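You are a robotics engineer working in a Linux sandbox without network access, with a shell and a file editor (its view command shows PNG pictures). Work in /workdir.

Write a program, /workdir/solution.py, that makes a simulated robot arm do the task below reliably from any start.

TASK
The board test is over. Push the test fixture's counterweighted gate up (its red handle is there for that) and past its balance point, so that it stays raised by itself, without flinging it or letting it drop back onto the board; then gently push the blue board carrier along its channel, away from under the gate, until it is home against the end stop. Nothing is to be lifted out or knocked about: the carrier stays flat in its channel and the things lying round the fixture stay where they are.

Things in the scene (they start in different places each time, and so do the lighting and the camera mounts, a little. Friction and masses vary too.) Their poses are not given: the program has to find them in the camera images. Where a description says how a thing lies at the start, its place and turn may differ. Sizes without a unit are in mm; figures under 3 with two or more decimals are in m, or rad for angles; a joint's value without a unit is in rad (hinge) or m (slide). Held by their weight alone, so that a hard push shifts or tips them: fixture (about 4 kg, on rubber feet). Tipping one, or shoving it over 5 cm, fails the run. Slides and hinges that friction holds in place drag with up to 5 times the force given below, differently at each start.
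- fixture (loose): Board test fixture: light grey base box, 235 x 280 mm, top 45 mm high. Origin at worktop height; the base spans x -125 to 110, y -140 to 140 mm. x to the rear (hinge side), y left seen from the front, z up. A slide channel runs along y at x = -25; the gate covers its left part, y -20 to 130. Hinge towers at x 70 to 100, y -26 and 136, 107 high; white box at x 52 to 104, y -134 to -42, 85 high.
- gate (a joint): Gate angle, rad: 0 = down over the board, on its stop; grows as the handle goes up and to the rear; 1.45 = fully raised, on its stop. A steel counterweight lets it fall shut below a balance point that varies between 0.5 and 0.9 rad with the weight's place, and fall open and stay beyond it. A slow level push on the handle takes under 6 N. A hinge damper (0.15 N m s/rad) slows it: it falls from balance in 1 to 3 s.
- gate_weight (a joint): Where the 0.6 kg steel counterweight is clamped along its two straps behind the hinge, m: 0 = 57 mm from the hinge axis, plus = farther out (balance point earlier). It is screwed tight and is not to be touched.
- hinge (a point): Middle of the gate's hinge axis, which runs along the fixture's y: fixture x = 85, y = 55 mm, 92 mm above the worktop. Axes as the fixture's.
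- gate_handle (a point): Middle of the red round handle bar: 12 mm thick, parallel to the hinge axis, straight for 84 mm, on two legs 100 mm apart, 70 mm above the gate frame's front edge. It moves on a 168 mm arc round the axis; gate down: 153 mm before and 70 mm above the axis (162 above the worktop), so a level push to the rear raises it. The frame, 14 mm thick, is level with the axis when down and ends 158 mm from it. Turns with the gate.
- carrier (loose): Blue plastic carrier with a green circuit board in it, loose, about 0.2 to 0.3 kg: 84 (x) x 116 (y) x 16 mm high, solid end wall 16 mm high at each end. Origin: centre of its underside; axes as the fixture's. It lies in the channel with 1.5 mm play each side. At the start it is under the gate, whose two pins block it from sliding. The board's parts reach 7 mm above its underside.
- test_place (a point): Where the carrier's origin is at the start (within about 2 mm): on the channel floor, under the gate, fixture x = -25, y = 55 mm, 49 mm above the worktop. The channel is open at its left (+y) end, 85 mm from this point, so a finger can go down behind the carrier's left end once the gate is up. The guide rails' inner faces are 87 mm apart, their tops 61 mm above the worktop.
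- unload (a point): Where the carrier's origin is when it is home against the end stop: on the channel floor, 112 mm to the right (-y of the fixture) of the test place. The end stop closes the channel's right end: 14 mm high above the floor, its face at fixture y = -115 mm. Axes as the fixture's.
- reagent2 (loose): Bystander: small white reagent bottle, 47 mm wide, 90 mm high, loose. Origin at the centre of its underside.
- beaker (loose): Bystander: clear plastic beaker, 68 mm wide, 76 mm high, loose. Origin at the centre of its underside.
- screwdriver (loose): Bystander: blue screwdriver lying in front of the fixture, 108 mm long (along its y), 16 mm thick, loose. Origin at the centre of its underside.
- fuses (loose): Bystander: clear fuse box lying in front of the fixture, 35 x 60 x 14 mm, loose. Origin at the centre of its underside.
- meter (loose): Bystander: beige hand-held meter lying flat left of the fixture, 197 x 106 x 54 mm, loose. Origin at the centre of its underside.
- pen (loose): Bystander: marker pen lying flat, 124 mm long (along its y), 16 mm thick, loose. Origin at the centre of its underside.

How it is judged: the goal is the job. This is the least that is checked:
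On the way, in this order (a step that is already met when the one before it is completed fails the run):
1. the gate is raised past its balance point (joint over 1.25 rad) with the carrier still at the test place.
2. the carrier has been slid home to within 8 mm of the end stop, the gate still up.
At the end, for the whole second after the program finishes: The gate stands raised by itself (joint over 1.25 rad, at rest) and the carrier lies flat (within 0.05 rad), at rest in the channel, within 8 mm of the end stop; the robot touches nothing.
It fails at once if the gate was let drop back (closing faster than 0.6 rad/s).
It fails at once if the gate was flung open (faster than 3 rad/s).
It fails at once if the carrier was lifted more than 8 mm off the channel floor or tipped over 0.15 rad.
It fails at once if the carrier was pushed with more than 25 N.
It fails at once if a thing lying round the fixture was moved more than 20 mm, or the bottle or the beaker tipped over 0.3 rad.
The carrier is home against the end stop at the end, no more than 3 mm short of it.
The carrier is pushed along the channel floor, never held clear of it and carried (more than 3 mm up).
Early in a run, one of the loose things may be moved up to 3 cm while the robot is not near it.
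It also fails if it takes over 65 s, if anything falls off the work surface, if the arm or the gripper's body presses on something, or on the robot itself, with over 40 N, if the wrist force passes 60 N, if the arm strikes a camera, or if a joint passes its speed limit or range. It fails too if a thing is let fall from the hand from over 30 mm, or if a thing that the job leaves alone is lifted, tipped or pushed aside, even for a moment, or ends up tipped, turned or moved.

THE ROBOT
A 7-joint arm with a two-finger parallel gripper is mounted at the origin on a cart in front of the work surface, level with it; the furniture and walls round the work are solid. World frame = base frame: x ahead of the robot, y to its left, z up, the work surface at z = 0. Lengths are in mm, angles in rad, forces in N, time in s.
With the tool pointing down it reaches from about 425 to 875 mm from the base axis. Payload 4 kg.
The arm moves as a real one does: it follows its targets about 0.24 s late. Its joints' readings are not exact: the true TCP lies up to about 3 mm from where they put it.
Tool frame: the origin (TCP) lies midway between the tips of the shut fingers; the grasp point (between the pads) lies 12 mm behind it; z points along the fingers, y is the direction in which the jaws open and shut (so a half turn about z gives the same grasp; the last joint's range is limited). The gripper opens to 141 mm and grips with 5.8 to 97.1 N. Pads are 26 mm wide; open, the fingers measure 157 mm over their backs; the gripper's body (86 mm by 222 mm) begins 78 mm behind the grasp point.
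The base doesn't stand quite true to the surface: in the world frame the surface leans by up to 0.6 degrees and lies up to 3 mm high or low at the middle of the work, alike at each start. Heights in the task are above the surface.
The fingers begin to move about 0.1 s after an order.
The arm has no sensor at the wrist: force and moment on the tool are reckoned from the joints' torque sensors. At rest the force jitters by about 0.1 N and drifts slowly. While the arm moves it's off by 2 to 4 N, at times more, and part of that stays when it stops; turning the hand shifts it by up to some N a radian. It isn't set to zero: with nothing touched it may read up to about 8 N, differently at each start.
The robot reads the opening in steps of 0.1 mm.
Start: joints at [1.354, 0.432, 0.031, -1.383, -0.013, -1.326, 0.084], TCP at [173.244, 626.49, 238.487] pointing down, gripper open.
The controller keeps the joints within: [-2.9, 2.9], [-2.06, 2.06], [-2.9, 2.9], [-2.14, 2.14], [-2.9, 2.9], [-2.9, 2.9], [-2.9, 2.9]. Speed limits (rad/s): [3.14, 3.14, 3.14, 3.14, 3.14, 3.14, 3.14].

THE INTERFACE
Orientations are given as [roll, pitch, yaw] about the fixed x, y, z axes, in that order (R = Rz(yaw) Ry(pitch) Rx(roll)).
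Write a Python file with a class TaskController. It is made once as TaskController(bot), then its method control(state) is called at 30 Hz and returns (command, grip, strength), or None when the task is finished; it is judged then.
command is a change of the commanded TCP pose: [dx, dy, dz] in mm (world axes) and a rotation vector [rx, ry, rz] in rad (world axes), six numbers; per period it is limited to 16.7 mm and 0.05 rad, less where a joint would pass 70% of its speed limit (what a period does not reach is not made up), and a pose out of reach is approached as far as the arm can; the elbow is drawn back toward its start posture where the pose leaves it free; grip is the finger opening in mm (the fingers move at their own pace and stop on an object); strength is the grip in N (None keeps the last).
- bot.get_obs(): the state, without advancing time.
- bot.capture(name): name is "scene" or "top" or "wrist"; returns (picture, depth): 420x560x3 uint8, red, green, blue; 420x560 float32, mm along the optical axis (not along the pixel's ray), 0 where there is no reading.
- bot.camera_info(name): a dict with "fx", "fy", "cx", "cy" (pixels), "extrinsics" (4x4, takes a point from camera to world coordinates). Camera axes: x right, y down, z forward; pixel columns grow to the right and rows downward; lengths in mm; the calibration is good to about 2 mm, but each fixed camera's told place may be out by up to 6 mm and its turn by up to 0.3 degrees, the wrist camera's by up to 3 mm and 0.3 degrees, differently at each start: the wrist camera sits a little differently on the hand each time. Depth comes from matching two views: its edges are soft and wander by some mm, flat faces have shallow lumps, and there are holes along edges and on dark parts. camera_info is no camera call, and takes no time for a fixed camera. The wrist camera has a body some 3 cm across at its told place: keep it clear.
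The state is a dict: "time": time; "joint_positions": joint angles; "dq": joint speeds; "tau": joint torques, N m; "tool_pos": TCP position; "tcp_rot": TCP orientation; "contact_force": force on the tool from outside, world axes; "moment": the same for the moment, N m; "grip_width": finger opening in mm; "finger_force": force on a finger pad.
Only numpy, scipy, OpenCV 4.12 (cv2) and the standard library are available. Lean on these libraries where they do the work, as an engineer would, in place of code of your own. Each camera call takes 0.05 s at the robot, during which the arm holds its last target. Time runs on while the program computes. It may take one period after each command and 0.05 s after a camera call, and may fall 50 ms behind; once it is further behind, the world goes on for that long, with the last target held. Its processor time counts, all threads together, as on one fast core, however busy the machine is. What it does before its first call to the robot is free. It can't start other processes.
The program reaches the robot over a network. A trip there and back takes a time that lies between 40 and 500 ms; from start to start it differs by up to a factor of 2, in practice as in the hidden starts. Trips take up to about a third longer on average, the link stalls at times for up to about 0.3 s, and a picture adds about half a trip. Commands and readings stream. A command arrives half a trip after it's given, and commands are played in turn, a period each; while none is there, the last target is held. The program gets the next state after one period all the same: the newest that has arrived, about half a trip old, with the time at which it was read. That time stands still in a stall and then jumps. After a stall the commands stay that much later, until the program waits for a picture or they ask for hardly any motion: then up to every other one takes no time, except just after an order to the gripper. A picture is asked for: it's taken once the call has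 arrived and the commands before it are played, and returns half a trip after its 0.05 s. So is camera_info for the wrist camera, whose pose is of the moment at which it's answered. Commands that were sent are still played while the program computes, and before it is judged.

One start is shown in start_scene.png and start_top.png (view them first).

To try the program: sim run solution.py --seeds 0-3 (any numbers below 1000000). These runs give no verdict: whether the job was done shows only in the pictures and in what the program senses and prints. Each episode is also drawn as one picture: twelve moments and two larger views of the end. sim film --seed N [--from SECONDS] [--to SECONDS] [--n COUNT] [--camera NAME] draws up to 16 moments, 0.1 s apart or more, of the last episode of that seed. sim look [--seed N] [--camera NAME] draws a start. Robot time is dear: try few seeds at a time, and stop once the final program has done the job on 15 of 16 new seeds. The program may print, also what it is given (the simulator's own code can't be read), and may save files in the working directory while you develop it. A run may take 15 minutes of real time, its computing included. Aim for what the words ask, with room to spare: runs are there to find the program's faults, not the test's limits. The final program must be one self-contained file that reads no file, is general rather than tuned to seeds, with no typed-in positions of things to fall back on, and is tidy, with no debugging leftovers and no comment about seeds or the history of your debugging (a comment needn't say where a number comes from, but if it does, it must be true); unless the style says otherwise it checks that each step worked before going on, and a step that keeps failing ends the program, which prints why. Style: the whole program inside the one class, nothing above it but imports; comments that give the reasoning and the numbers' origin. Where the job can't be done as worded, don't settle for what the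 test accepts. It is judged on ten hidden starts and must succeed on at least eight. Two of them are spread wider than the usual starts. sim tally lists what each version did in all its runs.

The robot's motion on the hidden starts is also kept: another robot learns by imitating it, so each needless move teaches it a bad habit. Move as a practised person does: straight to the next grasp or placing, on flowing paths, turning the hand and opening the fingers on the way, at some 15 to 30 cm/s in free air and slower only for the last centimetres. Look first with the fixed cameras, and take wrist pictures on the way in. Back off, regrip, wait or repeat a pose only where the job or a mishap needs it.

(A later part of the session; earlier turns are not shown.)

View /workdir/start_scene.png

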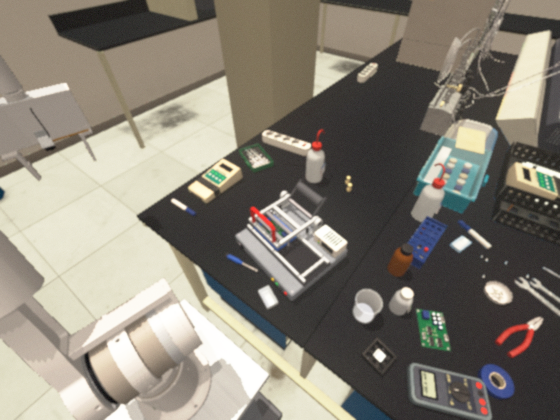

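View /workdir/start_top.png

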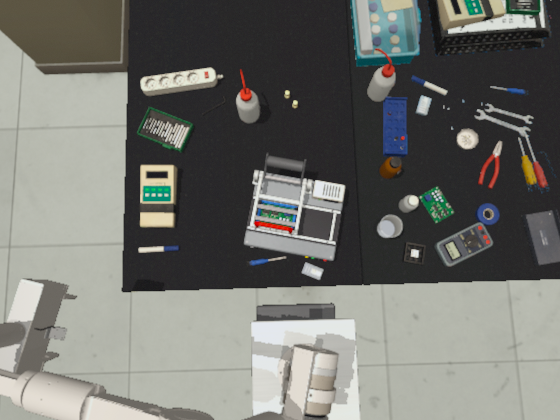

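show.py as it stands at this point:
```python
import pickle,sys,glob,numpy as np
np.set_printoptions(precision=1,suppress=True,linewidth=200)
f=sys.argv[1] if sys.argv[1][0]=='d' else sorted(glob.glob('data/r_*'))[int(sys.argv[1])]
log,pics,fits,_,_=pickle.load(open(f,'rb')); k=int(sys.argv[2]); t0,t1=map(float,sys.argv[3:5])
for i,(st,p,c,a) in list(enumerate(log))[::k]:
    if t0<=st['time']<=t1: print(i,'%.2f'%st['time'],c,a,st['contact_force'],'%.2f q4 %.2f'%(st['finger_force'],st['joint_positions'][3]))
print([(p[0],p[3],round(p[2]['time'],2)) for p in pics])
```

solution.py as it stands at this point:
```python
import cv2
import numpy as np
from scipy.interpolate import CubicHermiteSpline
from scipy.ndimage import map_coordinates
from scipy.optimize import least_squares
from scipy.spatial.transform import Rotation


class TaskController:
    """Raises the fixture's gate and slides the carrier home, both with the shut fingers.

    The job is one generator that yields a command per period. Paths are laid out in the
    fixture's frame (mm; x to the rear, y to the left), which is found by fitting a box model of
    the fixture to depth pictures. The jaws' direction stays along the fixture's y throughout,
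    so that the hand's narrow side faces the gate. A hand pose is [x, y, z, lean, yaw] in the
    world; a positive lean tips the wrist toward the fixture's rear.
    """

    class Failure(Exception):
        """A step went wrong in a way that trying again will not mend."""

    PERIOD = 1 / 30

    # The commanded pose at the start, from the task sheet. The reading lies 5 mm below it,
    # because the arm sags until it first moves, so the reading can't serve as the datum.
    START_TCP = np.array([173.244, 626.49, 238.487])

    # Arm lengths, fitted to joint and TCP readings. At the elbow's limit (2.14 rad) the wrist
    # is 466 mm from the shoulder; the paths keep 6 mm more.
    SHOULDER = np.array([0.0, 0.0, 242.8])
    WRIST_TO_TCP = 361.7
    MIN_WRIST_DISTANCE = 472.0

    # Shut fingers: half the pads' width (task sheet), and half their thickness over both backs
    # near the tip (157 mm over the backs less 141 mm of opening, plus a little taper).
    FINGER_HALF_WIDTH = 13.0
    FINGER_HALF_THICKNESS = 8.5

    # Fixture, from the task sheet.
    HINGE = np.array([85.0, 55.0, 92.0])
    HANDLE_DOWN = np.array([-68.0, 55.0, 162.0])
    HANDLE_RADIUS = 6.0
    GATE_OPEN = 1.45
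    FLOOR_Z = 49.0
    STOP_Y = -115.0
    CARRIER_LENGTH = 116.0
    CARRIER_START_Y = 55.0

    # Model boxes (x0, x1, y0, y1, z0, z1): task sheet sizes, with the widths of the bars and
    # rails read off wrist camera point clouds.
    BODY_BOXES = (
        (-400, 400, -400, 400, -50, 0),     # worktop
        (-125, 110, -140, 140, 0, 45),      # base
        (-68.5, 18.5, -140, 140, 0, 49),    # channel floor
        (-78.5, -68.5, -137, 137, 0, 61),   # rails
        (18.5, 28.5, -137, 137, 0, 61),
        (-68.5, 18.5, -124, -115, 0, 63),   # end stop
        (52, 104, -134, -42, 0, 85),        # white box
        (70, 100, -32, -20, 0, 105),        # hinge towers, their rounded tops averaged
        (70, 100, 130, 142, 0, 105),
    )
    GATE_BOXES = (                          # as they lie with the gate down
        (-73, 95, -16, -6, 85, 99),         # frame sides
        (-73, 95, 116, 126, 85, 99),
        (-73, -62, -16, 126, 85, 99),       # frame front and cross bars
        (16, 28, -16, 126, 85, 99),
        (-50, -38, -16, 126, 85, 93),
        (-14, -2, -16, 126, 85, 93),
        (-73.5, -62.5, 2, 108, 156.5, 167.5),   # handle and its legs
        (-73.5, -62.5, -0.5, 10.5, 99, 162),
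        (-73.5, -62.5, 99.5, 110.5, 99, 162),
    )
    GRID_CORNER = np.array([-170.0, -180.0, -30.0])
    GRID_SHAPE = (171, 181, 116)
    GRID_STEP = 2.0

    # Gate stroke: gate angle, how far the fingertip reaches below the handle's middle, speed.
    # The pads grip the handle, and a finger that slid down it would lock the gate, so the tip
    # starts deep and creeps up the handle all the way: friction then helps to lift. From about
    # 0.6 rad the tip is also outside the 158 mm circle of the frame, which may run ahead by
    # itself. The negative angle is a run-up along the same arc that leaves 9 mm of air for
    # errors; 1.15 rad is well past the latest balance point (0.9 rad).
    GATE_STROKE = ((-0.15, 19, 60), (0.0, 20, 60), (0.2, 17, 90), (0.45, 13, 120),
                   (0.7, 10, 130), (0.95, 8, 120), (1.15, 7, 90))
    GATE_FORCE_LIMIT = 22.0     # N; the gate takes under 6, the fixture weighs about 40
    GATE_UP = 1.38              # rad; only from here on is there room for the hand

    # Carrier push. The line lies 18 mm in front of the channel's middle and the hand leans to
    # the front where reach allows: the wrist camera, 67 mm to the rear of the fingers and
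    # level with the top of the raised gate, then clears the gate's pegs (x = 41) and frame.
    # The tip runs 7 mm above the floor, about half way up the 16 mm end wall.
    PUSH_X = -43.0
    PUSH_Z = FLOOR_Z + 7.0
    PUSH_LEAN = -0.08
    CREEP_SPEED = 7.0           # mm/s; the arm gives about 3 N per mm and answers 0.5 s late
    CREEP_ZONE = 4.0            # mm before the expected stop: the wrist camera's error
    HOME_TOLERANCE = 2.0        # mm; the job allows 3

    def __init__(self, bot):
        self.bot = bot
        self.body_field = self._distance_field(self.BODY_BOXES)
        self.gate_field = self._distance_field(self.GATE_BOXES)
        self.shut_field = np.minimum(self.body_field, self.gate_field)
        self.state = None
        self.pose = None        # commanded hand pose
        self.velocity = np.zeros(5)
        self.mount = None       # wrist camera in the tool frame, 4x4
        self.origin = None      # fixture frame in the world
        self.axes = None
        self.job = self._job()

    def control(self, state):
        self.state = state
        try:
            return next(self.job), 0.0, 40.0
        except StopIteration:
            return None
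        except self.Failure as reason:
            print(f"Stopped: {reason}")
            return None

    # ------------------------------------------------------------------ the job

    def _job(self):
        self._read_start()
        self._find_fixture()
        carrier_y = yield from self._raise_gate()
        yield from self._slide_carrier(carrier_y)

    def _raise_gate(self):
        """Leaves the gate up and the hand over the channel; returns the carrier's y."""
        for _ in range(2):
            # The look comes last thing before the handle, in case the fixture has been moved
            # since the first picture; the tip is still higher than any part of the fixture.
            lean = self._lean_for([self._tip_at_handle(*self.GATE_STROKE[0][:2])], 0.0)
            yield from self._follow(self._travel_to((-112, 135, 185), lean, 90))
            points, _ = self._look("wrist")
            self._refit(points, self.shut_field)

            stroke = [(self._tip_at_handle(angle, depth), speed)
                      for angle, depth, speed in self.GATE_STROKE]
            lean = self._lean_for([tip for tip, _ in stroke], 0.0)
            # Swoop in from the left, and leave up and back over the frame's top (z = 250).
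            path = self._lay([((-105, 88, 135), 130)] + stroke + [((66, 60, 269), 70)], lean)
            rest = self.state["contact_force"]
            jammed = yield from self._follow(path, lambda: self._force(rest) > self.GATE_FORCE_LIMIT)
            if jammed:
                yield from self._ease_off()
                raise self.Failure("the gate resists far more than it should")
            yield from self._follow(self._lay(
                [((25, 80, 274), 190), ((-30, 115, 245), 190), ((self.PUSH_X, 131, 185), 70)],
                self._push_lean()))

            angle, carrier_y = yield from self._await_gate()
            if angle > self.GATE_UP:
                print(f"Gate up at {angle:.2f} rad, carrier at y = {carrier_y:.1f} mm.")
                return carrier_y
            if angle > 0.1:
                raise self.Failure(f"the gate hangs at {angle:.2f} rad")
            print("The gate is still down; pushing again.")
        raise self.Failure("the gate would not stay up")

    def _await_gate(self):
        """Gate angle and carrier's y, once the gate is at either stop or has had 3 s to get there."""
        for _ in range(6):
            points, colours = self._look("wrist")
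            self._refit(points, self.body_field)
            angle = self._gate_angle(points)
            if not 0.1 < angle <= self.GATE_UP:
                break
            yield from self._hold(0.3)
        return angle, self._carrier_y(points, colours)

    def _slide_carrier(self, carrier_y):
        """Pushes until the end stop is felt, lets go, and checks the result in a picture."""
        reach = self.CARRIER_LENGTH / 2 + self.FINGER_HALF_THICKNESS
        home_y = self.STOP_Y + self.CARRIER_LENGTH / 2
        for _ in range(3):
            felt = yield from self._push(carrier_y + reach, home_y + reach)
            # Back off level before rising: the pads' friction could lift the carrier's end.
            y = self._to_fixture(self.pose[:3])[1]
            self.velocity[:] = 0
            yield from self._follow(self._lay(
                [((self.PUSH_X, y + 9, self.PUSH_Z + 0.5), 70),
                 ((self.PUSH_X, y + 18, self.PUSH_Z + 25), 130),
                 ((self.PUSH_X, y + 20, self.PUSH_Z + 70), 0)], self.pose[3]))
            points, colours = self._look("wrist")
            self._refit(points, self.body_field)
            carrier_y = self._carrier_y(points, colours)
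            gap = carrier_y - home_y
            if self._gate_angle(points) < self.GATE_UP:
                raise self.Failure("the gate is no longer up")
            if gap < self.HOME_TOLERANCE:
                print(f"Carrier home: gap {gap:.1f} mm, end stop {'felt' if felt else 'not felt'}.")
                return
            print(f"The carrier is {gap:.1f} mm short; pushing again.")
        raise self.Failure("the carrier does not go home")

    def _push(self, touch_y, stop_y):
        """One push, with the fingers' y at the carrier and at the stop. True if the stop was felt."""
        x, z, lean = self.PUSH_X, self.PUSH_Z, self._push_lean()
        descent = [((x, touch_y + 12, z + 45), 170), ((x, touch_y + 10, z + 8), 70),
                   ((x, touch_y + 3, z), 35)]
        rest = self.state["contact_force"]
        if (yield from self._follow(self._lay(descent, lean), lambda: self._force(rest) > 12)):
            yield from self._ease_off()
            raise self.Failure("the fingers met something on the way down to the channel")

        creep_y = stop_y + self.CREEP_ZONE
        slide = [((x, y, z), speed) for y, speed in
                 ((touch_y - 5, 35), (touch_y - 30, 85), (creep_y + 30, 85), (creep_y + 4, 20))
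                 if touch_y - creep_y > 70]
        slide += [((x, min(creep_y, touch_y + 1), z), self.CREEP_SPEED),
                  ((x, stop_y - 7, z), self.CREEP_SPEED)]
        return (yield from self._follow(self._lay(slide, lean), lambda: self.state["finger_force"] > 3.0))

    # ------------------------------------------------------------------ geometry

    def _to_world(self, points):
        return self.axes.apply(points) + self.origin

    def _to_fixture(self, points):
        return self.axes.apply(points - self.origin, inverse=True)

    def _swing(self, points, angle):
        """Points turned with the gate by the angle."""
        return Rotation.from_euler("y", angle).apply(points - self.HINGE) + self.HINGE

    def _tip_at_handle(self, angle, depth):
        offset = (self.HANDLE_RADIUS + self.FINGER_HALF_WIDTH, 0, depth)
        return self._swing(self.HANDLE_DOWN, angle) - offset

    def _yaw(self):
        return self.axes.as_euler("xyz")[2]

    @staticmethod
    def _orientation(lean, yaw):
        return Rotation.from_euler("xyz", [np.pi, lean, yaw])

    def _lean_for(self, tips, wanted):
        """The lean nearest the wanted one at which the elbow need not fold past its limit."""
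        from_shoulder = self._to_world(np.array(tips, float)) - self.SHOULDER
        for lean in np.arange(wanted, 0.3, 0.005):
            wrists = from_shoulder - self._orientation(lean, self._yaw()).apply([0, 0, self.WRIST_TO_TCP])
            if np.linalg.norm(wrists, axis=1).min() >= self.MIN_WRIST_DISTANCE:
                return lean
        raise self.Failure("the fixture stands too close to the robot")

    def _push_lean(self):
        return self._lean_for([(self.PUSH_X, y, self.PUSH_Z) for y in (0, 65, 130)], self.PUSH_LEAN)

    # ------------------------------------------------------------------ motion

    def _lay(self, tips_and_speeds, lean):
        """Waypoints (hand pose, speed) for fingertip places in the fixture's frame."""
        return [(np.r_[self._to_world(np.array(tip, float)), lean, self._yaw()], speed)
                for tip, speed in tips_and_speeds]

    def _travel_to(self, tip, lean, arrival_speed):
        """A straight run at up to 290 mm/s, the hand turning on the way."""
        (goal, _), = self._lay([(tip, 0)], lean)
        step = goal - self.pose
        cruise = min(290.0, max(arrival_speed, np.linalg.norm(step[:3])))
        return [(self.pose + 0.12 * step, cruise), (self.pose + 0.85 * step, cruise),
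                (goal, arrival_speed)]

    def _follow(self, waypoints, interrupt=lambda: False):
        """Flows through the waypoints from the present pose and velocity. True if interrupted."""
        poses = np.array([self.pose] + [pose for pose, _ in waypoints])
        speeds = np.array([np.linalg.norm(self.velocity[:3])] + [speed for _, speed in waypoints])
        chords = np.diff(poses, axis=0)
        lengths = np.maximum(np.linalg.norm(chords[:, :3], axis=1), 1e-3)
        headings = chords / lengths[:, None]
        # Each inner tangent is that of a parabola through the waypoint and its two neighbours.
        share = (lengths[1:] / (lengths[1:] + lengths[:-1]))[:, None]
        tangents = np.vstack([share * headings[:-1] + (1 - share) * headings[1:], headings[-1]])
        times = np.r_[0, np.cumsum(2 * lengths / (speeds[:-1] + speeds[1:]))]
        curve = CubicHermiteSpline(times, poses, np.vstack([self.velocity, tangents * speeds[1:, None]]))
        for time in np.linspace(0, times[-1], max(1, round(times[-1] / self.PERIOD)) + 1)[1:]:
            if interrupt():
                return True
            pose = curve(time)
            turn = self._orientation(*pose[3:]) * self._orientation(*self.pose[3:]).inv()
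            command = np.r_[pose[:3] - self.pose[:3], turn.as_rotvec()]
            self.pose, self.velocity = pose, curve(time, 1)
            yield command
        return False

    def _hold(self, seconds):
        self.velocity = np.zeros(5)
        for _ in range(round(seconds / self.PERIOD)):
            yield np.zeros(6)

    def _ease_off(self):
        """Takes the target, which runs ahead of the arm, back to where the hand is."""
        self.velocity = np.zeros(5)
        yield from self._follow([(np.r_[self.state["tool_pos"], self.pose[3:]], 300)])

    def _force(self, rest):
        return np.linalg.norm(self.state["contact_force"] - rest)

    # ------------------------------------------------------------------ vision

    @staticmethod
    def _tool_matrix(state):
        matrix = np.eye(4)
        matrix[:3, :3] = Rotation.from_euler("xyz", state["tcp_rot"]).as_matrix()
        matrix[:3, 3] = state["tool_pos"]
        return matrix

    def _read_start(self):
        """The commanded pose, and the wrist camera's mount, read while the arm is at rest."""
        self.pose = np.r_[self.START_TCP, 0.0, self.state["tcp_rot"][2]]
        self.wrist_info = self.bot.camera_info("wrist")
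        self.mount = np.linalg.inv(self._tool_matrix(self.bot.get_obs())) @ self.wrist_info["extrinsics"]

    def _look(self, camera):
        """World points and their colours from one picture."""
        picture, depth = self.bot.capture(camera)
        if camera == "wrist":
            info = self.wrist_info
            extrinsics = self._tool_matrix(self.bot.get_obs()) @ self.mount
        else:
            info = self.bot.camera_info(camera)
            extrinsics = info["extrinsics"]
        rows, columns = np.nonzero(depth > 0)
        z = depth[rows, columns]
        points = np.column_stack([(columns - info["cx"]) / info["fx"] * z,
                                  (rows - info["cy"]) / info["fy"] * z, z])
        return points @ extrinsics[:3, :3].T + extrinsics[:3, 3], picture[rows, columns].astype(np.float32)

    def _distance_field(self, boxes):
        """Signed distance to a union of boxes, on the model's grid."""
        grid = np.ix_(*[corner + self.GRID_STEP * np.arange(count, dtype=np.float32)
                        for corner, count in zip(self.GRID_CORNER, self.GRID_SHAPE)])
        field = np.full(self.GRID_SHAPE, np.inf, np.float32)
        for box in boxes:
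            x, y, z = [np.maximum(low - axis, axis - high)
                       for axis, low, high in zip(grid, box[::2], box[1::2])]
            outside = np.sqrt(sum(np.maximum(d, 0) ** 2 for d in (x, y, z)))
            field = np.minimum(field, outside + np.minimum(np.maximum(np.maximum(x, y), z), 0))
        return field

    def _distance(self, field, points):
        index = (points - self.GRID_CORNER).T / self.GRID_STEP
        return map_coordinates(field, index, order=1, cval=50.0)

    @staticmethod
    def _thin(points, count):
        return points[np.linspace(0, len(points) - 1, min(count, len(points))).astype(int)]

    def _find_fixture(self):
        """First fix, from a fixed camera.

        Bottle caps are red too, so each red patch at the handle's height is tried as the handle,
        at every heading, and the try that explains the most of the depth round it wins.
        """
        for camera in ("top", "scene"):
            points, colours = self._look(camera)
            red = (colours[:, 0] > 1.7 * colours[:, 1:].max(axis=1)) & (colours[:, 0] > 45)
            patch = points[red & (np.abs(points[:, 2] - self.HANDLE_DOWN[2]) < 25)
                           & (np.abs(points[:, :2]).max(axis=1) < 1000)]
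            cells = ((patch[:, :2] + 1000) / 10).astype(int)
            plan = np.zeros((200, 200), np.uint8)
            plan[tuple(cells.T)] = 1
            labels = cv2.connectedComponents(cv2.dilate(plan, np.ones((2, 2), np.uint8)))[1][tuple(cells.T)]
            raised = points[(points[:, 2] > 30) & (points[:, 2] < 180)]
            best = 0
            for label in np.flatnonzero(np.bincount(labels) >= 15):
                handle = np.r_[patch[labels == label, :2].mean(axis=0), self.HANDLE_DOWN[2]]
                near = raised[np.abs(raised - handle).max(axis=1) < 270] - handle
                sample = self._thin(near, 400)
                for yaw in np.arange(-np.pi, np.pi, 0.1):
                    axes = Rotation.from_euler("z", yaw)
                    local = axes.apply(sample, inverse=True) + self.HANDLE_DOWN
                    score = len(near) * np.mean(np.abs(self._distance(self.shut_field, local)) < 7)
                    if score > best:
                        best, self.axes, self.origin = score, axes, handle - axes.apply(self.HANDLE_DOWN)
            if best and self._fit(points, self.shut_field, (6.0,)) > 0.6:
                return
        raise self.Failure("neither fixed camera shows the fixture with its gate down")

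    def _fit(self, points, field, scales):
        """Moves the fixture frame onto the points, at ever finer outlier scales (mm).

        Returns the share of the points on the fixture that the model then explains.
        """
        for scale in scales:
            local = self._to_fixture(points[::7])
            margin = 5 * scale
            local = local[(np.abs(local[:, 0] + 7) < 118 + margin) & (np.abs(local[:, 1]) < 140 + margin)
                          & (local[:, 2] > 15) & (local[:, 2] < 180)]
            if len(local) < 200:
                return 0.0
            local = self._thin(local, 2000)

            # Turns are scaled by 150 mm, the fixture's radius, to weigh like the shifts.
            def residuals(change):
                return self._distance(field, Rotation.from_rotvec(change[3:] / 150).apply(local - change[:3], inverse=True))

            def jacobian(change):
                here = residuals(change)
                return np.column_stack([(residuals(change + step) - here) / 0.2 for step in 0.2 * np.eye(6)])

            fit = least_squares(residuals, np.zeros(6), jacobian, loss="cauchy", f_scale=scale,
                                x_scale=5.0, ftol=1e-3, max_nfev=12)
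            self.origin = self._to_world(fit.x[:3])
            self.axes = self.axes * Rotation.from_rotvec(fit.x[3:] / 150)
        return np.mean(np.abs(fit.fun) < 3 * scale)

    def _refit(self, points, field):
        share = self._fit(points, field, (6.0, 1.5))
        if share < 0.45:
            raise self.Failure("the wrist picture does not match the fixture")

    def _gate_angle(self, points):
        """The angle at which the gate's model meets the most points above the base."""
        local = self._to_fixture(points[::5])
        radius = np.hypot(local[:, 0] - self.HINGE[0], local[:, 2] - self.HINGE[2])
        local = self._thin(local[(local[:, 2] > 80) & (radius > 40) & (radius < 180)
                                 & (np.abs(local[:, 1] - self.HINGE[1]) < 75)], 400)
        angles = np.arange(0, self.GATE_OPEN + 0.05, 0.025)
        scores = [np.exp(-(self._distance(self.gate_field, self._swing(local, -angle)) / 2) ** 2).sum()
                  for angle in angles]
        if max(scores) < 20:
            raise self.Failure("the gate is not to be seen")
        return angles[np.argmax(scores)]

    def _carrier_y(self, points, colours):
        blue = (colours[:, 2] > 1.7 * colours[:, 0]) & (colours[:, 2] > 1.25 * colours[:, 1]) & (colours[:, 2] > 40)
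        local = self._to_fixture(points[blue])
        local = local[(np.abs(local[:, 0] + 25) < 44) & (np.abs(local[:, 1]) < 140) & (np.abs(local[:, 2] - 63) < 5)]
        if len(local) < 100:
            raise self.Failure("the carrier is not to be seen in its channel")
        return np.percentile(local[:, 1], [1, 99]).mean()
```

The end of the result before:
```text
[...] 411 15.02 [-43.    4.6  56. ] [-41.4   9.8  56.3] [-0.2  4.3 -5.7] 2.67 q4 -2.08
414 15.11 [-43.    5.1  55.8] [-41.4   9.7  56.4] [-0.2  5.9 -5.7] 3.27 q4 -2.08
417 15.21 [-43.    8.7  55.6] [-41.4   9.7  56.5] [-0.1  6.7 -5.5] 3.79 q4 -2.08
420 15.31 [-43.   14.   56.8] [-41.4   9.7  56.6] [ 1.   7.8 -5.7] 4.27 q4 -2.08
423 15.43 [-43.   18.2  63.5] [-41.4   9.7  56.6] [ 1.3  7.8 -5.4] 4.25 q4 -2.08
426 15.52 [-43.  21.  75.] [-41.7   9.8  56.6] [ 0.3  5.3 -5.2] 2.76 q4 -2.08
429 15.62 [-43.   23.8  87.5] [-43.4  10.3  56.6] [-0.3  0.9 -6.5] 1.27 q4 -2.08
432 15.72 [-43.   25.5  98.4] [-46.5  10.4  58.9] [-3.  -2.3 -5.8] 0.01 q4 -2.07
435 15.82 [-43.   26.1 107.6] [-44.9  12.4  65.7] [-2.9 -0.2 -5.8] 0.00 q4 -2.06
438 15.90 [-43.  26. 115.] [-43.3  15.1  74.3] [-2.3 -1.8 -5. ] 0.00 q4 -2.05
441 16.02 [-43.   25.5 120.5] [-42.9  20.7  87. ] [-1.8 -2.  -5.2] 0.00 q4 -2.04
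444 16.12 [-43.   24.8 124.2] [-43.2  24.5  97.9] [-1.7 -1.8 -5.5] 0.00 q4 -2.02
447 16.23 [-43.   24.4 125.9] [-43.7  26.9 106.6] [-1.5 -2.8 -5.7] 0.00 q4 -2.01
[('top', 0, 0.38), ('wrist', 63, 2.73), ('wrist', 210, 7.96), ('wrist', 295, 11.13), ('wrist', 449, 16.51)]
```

```bash
cd /workdir; python3 - <<'E'
s=open('solution.py').read()
a=s.index("    def _raise_gate(self):"); b=s.index("    # ------------------------------------------------------------------ geometry")
s=s[:a]+'''    def _raise_gate(self):
        """Leaves the gate up and the hand over the channel; returns the carrier's y."""
        stroke = [(self._tip_at_handle(angle, depth), speed) for angle, depth, speed in self.GATE_STROKE]
        tips = [tip for tip, _ in stroke]
        for _ in range(2):
            # The exact fix is taken last thing before the handle, as the fixture may have been
            # moved since the first picture; the tip is still higher than any part of it. A
            # picture's moment is known only to about 0.1 s, so the lagging arm must catch up.
            yield from self._follow(self._travel_to((-110, 105, 184), self._lean_for(tips, 0.0)))
            yield from self._hold(0.2)
            self._refit(self._look("wrist")[0], self.shut_field)

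            # Swoop in from the left, and leave upward, clear of the frame's top (z = 250).
            path = self._lay([((-104, 78, 142), 130)] + stroke + [((66, 60, 269), 80)],
                             self._lean_for(tips, 0.0))
            if (yield from self._follow(path, self._force_guard(self.GATE_FORCE_LIMIT))):
                yield from self._ease_off()
                raise self.Failure("the gate resists far more than it should")

            # Back over the gate and down toward the carrier's left end. Down to z = 125 the
            # hand is clear of the gate both when it is shut and when it is past its balance.
            x, y = self.PUSH_X, self.CARRIER_START_Y + self.PUSH_REACH + self.DESCENT_GAP
            yield from self._follow(self._lay(
                [((22, 88, 275), 220), ((x + 10, y - 7, 250), 200), ((x, y, 200), 190), ((x, y, 125), 100)],
                self._push_lean()))
            angle, carrier_y = yield from self._await_gate()
            if angle > self.GATE_UP:
                print(f"Gate up at {angle:.2f} rad, carrier at y = {carrier_y:.1f} mm.")
                return carrier_y
            if angle > 0.1:
                raise self.Failure(f"the gate hangs at {angle:.2f} rad")
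            print("The gate is still down.")
            self.velocity = np.zeros(5)
            yield from self._follow(self._lay([((x, y, 150), 150), ((x, y, 190), 100)], self.pose[3]))
        raise self.Failure("the gate would not stay up")

    def _await_gate(self):
        """Gate angle and carrier's y, once the gate is at either stop or has had 3 s to get there."""
        for _ in range(6):
            points, colours = self._survey()
            angle = self._gate_angle(points)
            if not 0.1 < angle <= self.GATE_UP:
                break
            yield from self._hold(0.3)
        return angle, self._carrier_y(points, colours)

    def _slide_carrier(self, carrier_y):
        """Pushes until the end stop is felt, lets go, and checks the result in a picture."""
        home_y = self.STOP_Y + self.CARRIER_LENGTH / 2
        x, z = self.PUSH_X, self.PUSH_Z
        for _ in range(3):
            felt = yield from self._push(carrier_y + self.PUSH_REACH, home_y + self.PUSH_REACH)
            # Back off level before rising: the pads' friction could lift the carrier's end.
            y = self._to_fixture(self.pose[:3])[1]
            self.velocity = np.zeros(5)
            yield from self._follow(self._lay(
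                [((x, y + 3, z), 60), ((x, y + 14, z + 1), 70), ((x, y + 21, z + 20), 130),
                 ((x, y + 21, z + 85), 0)], self.pose[3]))
            points, colours = self._survey()
            if self._gate_angle(points) < self.GATE_UP:
                raise self.Failure("the gate is no longer up")
            carrier_y = self._carrier_y(points, colours)
            gap = carrier_y - home_y
            if gap < self.HOME_TOLERANCE:
                print(f"Carrier home: gap {gap:.1f} mm, end stop {'felt' if felt else 'not felt'}.")
                return
            print(f"The carrier is {gap:.1f} mm short.")
        raise self.Failure("the carrier does not go home")

    def _push(self, touch_y, stop_y):
        """One push, given the fingers' y at the carrier and at the stop. True if the stop was felt."""
        x, z, lean = self.PUSH_X, self.PUSH_Z, self._push_lean()
        clear_y = touch_y + self.DESCENT_GAP
        creep_y = min(stop_y + self.CREEP_ZONE, touch_y)
        path = [((x, clear_y, z + 35), 130), ((x, clear_y - 1, z + 8), 50), ((x, touch_y + 4, z + 0.5), 35)]
        if touch_y - creep_y > 70:
            path += [((x, touch_y - 4, z), 35), ((x, touch_y - 30, z), 90),
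                     ((x, creep_y + 30, z), 90), ((x, creep_y + 3, z), 20)]
        path.append(((x, creep_y, z), self.CREEP_SPEED))
        if (yield from self._follow(self._lay(path, lean), self._force_guard(self.PUSH_FORCE_LIMIT))):
            yield from self._ease_off()
            print("Met resistance before the end stop.")
            return False

        # The readings are still those of free sliding here, since they trail the commands.
        # The finger's own sensor is far quieter than the wrist force and reads half the push.
        sliding = self.state["finger_force"]
        return (yield from self._follow(self._lay([((x, stop_y - 8, z), self.CREEP_SPEED)], lean),
                                        lambda: self.state["finger_force"] > sliding + 1.5))

'''+s[b:]
s=s.replace('''    CREEP_SPEED = 7.0 ''','''    PUSH_REACH = CARRIER_LENGTH / 2 + FINGER_HALF_THICKNESS     # carrier's middle to the TCP
    DESCENT_GAP = 12.0          # mm of air behind the carrier on the way down
    PUSH_FORCE_LIMIT = 12.0     # N; sliding takes about 1, the job allows 25
    CREEP_SPEED = 7.0 ''')
a=s.index("    def _travel_to("); b=s.index("    def _follow(")
s=s[:a]+'''    def _travel_to(self, tip, lean):
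        """A straight run at up to 290 mm/s that ends softly, the hand turning on the way."""
        (goal, _), = self._lay([(tip, 0)], lean)
        step = goal - self.pose
        cruise = np.clip(np.linalg.norm(step[:3]), 100.0, 290.0)
        return [(self.pose + 0.1 * step, cruise), (self.pose + 0.84 * step, cruise),
                (self.pose + 0.99 * step, 0.17 * cruise), (goal, 0.0)]

'''+s[b:]
s=s.replace('''    def _force(self, rest):
        return np.linalg.norm(self.state["contact_force"] - rest)
''','''    def _force_guard(self, limit):
        """A test for the wrist force having changed by the limit from now; it has no true zero."""
        rest = self.state["contact_force"]
        return lambda: np.linalg.norm(self.state["contact_force"] - rest) > limit
''')
a=s.index("    def _look("); b=s.index("    def _distance_field(")
s=s[:a]+'''    def _look(self, camera):
        """World points and their colours from one picture, less the hand's own points."""
        picture, depth = self.bot.capture(camera)
        info = self.wrist_info if camera == "wrist" else self.bot.camera_info(camera)
        rows, columns = np.nonzero(depth > 0)
        z = depth[rows, columns]
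        points = np.column_stack([(columns - info["cx"]) / info["fx"] * z,
                                  (rows - info["cy"]) / info["fy"] * z, z, np.ones_like(z)])
        colours = picture[rows, columns].astype(np.float32)
        if camera != "wrist":
            return points @ info["extrinsics"][:3].T, colours
        points = points @ self.mount.T
        scene = (points[:, 0] > 32) | (points[:, 2] > 10)
        return points[scene] @ self._tool_matrix(self.bot.get_obs())[:3].T, colours[scene]

    def _survey(self):
        """Wrist picture taken while the hand rises or sinks, as points in the fixture's frame.

        The picture's uncertain moment then spoils only the height, so the fixture's frame is
        renewed in all but that.
        """
        channel = np.array([self.PUSH_X, self.CARRIER_START_Y, self.FLOOR_Z])
        height = self._to_world(channel)[2]
        points, colours = self._look("wrist")
        self._refit(points, self.body_field)
        local = self._to_fixture(points)
        self.origin[2] += height - self._to_world(channel)[2]
        return local, colours

'''+s[b:]
s=s.replace('''        local = self._to_fixture(points[::5])
        radius''','''        local = points[::5]
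        radius''').replace("local = self._to_fixture(points[blue])","local = points[blue]")
open('solution.py','w').write(s)
E
cat solution.py dbg_tail.py > dev.py; sim run dev.py --seeds 0-2 --film; python3 show.py -1 4 2.3 99
```

```text
seed 0: ran (15.69 s, 0.18 s of it while the program computed)
  peaks (forces smoothed over 0.04 s; joint_speed as a share of its limit): {'wrist_N': 7.42, 'joint_speed': 0.15}
  printed:
    fit t=0.00 [496.   69.9  -1. ] [ 0.006 -0.005 -0.273] 0.93
    fit t=2.77 [485.8  68.2  -2.8] [-0.003  0.001 -0.278] 0.87
    fit t=8.18 [486.4  69.8 -15.3] [ 0.001  0.002 -0.274] 0.74
    Gate up at 1.45 rad, carrier at y = 55.7 mm.
    fit t=14.02 [4.864e+02 7.060e+01 4.000e-01] [-0.003  0.003 -0.276] 0.72
    Carrier home: gap -1.4 mm, end stop felt.
    data/r_1799215016295414.pkl
seed 1: ran (15.4 s, 0.06 s of it while the program computed)
  peaks (forces smoothed over 0.04 s; joint_speed as a share of its limit): {'wrist_N': 7.26, 'joint_speed': 0.18}
  printed:
    fit t=0.00 [537.7  88.3  -3.4] [ 0.008 -0.002  0.252] 0.93
    fit t=2.82 [535.5  80.1  -2.8] [-0.005  0.003  0.246] 0.86
    fit t=8.16 [534.9  82.4 -13.7] [-0.002  0.005  0.25 ] 0.73
    Gate up at 1.45 rad, carrier at y = 53.9 mm.
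    fit t=13.90 [ 5.346e+02  8.350e+01 -5.000e-01] [-0.005  0.006  0.243] 0.71
    Carrier home: gap -1.3 mm, end stop felt.
    data/r_1799215015647438.pkl
seed 2: ran (16.06 s, 0.17 s of it while the program computed)
  peaks (forces smoothed over 0.04 s; joint_speed as a share of its limit): {'wrist_N': 7.95, 'joint_speed': 0.15}
  printed:
    fit t=0.00 [524.9  42.    3.1] [ 0.009 -0.016 -0.236] 0.94
    fit t=3.03 [513.   38.5  -4.1] [-0.009 -0.002 -0.238] 0.86
    fit t=8.54 [512.3  40.1 -18.2] [-0.004  0.    -0.237] 0.72
    Gate up at 1.45 rad, carrier at y = 55.8 mm.
    fit t=14.35 [512.9  40.3  -1.7] [-0.009  0.001 -0.235] 0.71
    Carrier home: gap -0.2 mm, end stop felt.
    data/r_1799215017437573.pkl
seed 0 drawn, picture: /workdir/pics/film_25_0.png
seed 1 drawn, picture: /workdir/pics/film_25_1.png
seed 2 drawn, picture: /workdir/pics/film_25_2.png
3 run
56 2.30 [-137.7  134.1  188.1] [-207.9  210.1  198.9] [-2.4 -1.2 -3.8] 0.00 q4 -1.83
60 2.44 [-122.9  118.5  185.9] [-179.8  180.7  195.7] [-1.9 -0.8 -5.7] 0.00 q4 -1.84
64 2.57 [-114.3  109.6  184.6] [-155.7  155.2  193.4] [-2.1 -1.  -4.6] 0.00 q4 -1.84
68 2.70 [-110.8  105.8  184.1] [-136.7  133.5  190.5] [-1.1 -1.5 -3.8] 0.00 q4 -1.84
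72 2.84 [-110.  105.  184.] [-123.3  117.4  187.6] [-1.4 -2.2 -5.5] 0.00 q4 -1.84
76 2.97 [-110.  105.  184.] [-116.3  108.8  185.4] [-1.4 -2.  -4.5] 0.00 q4 -1.84
80 3.38 [-102.3  107.4  190.7] [-102.6  108.1  190.6] [-1.  -1.4 -3.5] 0.00 q4 -1.84
84 3.52 [-103.2  106.2  187.4] [-102.1  108.   190.4] [-1.2 -2.2 -3.5] 0.00 q4 -1.84
88 3.65 [-104.4  103.9  181.8] [-101.3  108.5  191. ] [-1.9 -1.7 -3.6] 0.00 q4 -1.84
92 3.78 [-105.5  100.   174.1] [-101.5  108.   189.6] [-1.7 -0.8 -3. ] 0.00 q4 -1.85
96 3.89 [-106.    94.5  164.5] [-102.7  106.3  186.4] [-1.1 -1.4 -3.5] 0.00 q4 -1.86
100 4.05 [-105.6   86.9  153.4] [-104.3  103.   179.6] [-0.1 -1.9 -3.2] 0.00 q4 -1.87
104 4.16 [-103.8   77.1  141. ] [-105.    99.7  173.9] [-1.8 -1.7 -3.8] 0.00 q4 -1.89
108 4.32 [-100.7   66.1  128.3] [-105.    92.8  164.1] [-0.7 -1.1 -3.6] 0.00 q4 -1.91
112 4.45 [-97.3  57.4 120.1] [-104.8   85.8  152.4] [-0.9  0.3 -3.5] 0.00 q4 -1.93
116 4.58 [-94.6  54.2 120.9] [-103.9   77.8  139.6] [-1.7 -0.5 -3.6] 0.00 q4 -1.96
120 4.72 [-91.9  54.1 128. ] [-100.9   67.8  128.7] [-1.1 -0.2 -4.1] 0.00 q4 -1.97
124 4.73 [-88.9  54.8 137.1] [-100.4   66.4  127.7] [-1.1 -0.3 -4. ] 0.00 q4 -1.97
128 4.97 [-85.6  55.  145. ] [-94.5  54.1 123.3] [-1.8 -0.9 -4.3] 0.00 q4 -1.98
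132 5.11 [-81.8  55.  153.2] [-94.6  52.8 124.3] [-1.2 -1.2 -4.9] 0.00 q4 -1.98
136 5.22 [-77.2  55.  162.2] [-93.8  53.4 128.2] [-2.3 -1.8 -5.4] 0.00 q4 -1.97
140 5.36 [-71.5  55.  171.8] [-89.4  54.3 136.3] [-3.3 -1.2 -4.5] 0.00 q4 -1.95
144 5.51 [-64.6  55.  182. ] [-85.3  53.6 145.9] [-3.9 -2.  -6.5] 0.79 q4 -1.93
148 5.65 [-56.2  55.  192.8] [-81.4  53.7 154.9] [-3.8 -2.  -5.9] 0.88 q4 -1.91
152 5.78 [-46.2  55.  203.8] [-76.6  53.8 163.6] [-4.9 -2.9 -4.5] 1.27 q4 -1.90
156 5.92 [-34.6  55.  214.6] [-69.9  53.9 174.1] [-6.8 -2.9 -4.8] 1.55 q4 -1.87
160 6.05 [-21.4  55.  224.7] [-62.1  54.1 184.7] [-6.6 -3.9 -4.6] 1.37 q4 -1.84
164 6.17 [ -6.9  55.  233.6] [-52.8  56.1 196.2] [-2.6 -1.2 -6.3] 0.39 q4 -1.81
168 6.32 [  8.5  55.  241. ] [-42.   56.8 208.4] [-2.1 -1.6 -5.6] 0.30 q4 -1.77
172 6.45 [ 24.2  55.  246.6] [-30.7  56.9 218. ] [-4.6 -1.2 -5.7] 0.29 q4 -1.74
176 6.58 [ 40.1  54.9 250. ] [-17.3  57.  227.2] [-3.  -1.1 -5.3] 0.21 q4 -1.70
180 6.71 [ 57.   54.2 249.8] [ -3.6  57.1 235.2] [-1.9 -1.6 -6.1] 0.14 q4 -1.66
184 6.83 [ 67.3  54.9 253. ] [ 10.8  57.  241.9] [-3.  -1.7 -4.6] 0.08 q4 -1.62
188 6.96 [ 66.9  58.2 263.5] [ 25.6  56.8 247. ] [-3.1 -1.2 -4.1] 0.03 q4 -1.58
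192 7.08 [ 63.3  62.5 273.1] [ 40.9  56.1 249.6] [-2.8 -1.8 -4.6] 0.00 q4 -1.54
196 7.22 [ 47.7  72.2 276.3] [ 57.4  54.7 250.9] [-2.2 -1.7 -5.8] 0.00 q4 -1.50
200 7.37 [ 24.7  86.2 275.3] [ 64.2  55.8 256.6] [-1.4 -0.4 -5.6] 0.00 q4 -1.48
204 7.51 [  0.1 103.  271. ] [ 64.9  59.3 263.4] [-1.  -2.7 -6.6] 0.00 q4 -1.46
208 7.63 [-22.6 119.1 260.8] [ 59.   65.  271.2] [-0.8 -2.6 -5.2] 0.00 q4 -1.47
212 7.78 [-36.3 128.8 242.9] [ 40.   77.7 274.9] [-0.6 -2.7 -4.4] 0.00 q4 -1.53
216 7.92 [-41.3 132.3 216.9] [ 17.2  91.9 273.7] [ 0.2 -2.  -4. ] 0.00 q4 -1.59
220 8.04 [-43.9 134.1 191.1] [ -4.4 107.8 268.1] [-0.5 -1.3 -3.4] 0.00 q4 -1.63
224 8.18 [-44.7 134.7 168.4] [-25.  123.9 254.7] [-1.7 -1.5 -2.8] 0.00 q4 -1.68
228 8.32 [-44.  134.2 148.7] [-36.  131.1 236.2] [-1.4 -2.5 -2.9] 0.00 q4 -1.72
232 8.44 [-43.2 133.6 132.1] [-41.3 134.9 215.1] [-0.4 -0.9 -3.6] 0.00 q4 -1.76
236 8.92 [-42.1 133.  117.7] [-43.8 136.7 141.7] [-1.  -1.8 -4.5] 0.00 q4 -1.86
240 9.06 [-42.7 133.9 102.6] [-43.  134.9 131.3] [-1.5 -0.8 -3.5] 0.00 q4 -1.88
244 9.18 [-43.1 134.3  85.9] [-41.5 133.2 124.6] [-2.  -1.7 -3.2] 0.00 q4 -1.88
248 9.29 [-43.1 134.7  72. ] [-40.7 131.7 115.5] [-2.  -1.9 -2.9] 0.00 q4 -1.89
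252 9.46 [-43.  133.1  63.7] [-41.7 132.7  97.7] [-1.4 -1.9 -2.6] 0.00 q4 -1.91
256 9.58 [-43.  129.3  58.8] [-42.1 133.2  84.3] [-1.  -0.3 -4. ] 0.00 q4 -1.92
260 9.62 [-43.  125.3  56.2] [-42.2 133.3  81. ] [-2.  -1.2 -2.9] 0.00 q4 -1.93
264 9.86 [-43.  120.5  56. ] [-43.3 132.3  64.9] [-0.8 -1.5 -4.2] 0.00 q4 -1.94
268 9.98 [-43.  115.5  55.9] [-43.3 130.7  61. ] [-0.7 -2.  -3.8] 0.00 q4 -1.95
272 10.12 [-43.  108.4  55.9] [-43.5 127.7  58. ] [-0.5 -1.5 -5. ] 0.00 q4 -1.96
276 10.25 [-43.  99.  56.] [-43.9 123.9  55.9] [-1.8 -1.4 -4.5] 0.00 q4 -1.96
280 10.38 [-43.   87.4  56. ] [-43.7 120.7  54.5] [-1.5 -0.  -2.9] 0.76 q4 -1.97
284 10.52 [-43.   75.4  56. ] [-44.4 115.3  54.5] [-1.3  0.8 -3.7] 0.41 q4 -1.98
288 10.66 [-43.   63.4  56. ] [-44.9 102.6  54.9] [-0.5  1.3 -4.5] 0.37 q4 -1.99
292 10.78 [-43.   51.4  56. ] [-43.8  92.5  55.5] [-1.6  0.4 -5.9] 0.37 q4 -2.00
296 10.93 [-43.   39.5  56. ] [-43.1  80.1  55.9] [-1.3 -0.8 -6. ] 0.37 q4 -2.01
300 11.05 [-43.   29.6  56. ] [-42.9  69.   56. ] [-0.8  1.3 -5.1] 0.36 q4 -2.02
304 11.18 [-43.   22.3  56. ] [-42.8  57.9  56. ] [-0.5 -0.  -5.1] 0.36 q4 -2.04
308 11.32 [-43.   17.5  56. ] [-42.8  44.8  56.1] [-1.3 -1.2 -5.2] 0.35 q4 -2.05
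312 11.44 [-43.  15.  56.] [-42.9  35.7  56.1] [-2.2 -0.7 -5.7] 0.34 q4 -2.06
316 11.58 [-43.   13.5  56. ] [-42.9  26.9  56. ] [-1.2  0.6 -6.4] 0.35 q4 -2.06
320 11.71 [-43.   12.6  56. ] [-42.9  21.3  56. ] [-0.8 -1.2 -4.5] 0.35 q4 -2.07
324 11.86 [-43.   11.6  56. ] [-43.  17.  56.] [-1.3  0.8 -5.4] 0.37 q4 -2.07
328 11.98 [-43.   10.7  56. ] [-43.   14.9  56. ] [-1.2  0.4 -4.1] 0.38 q4 -2.07
332 12.12 [-43.    9.7  56. ] [-43.   13.4  56. ] [-1.   0.4 -6. ] 0.40 q4 -2.07
336 12.26 [-43.    8.8  56. ] [-43.   12.3  56. ] [-1.1  0.1 -5.6] 0.41 q4 -2.08
340 12.38 [-43.    7.9  56. ] [-43.   11.3  56. ] [-0.9  0.  -4.5] 0.41 q4 -2.08
344 12.52 [-43.    6.9  56. ] [-43.   10.3  56. ] [-0.3 -0.2 -5.3] 0.41 q4 -2.08
348 12.64 [-43.   6.  56.] [-42.8   9.9  56. ] [-1.2  0.5 -5.4] 0.93 q4 -2.08
352 12.79 [-43.   5.  56.] [-41.4   9.6  56.1] [-1.3  2.2 -5.6] 1.43 q4 -2.08
356 12.92 [-43.    5.9  56. ] [-41.4   9.5  56.3] [-0.7  3.3 -5.5] 2.33 q4 -2.08
360 13.05 [-43.   14.3  56. ] [-41.4   9.5  56.4] [ 0.6  5.5 -5.8] 3.30 q4 -2.08
364 13.18 [-43.   21.4  60.7] [-41.4   9.4  56.6] [ 0.5  6.2 -5.6] 3.92 q4 -2.08
368 13.32 [-43.   25.4  75.5] [-41.6   9.5  56.5] [ 0.5  3.2 -5.5] 2.65 q4 -2.08
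372 13.43 [-43.   28.9  91.2] [-43.4  10.   56.5] [-1.5 -2.3 -5.4] 0.19 q4 -2.08
376 13.58 [-43.   30.5 104.9] [-44.9  12.7  59.2] [-1.1 -2.4 -6.4] 0.00 q4 -2.07
380 13.71 [-43.   30.5 116.5] [-43.5  17.6  68.4] [-3.  -2.4 -6.6] 0.00 q4 -2.06
384 13.84 [-43.   29.6 126. ] [-43.2  25.   82.4] [-0.7 -2.9 -5.4] 0.00 q4 -2.04
388 13.99 [-43.   28.1 133.3] [-43.8  30.7  98.1] [-2.3 -1.9 -5.9] 0.00 q4 -2.02
392 14.12 [-43.   26.7 138.2] [-43.5  31.3 110.4] [-1.3 -0.6 -5.2] 0.00 q4 -2.01
396 14.24 [-43.   25.7 140.7] [-43.4  31.  119.6] [-1.9 -1.7 -5.7] 0.00 q4 -2.00
[('top', 0, 0.38), ('wrist', 78, 3.26), ('wrist', 235, 8.89), ('wrist', 399, 14.64)]
```

View /workdir/pics/film_25_0.png

```bash
cd /workdir; cat > wp.py <<'E'
import pickle,sys,glob,numpy as np,cv2
fs=sorted(glob.glob('data/r_*'))[-int(sys.argv[1]):]
cv2.imwrite('pics/a.png',np.vstack([np.hstack([p[1][0][:300,:,::-1] for p in [q for q in pickle.load(open(f,'rb'))[1] if q[0]=='wrist'][-3:]]) for f in fs]))
E
python3 wp.py 3; sim film --seed 2 --from 4.8 --to 9 --n 16
```

View /workdir/pics/a.png

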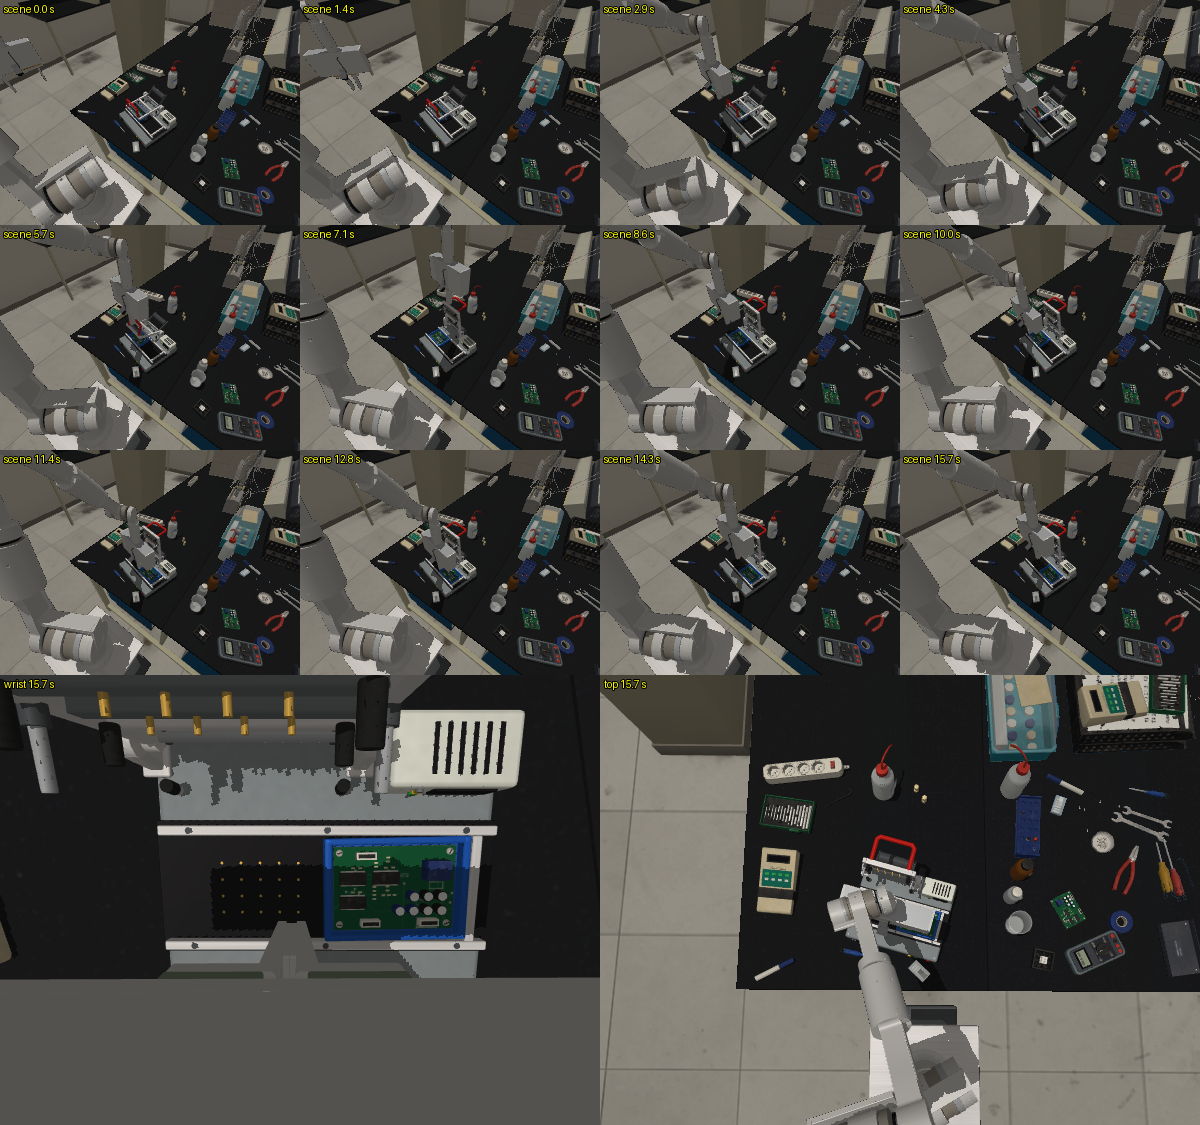

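```text
picture: /workdir/pics/part_0_2.png
```

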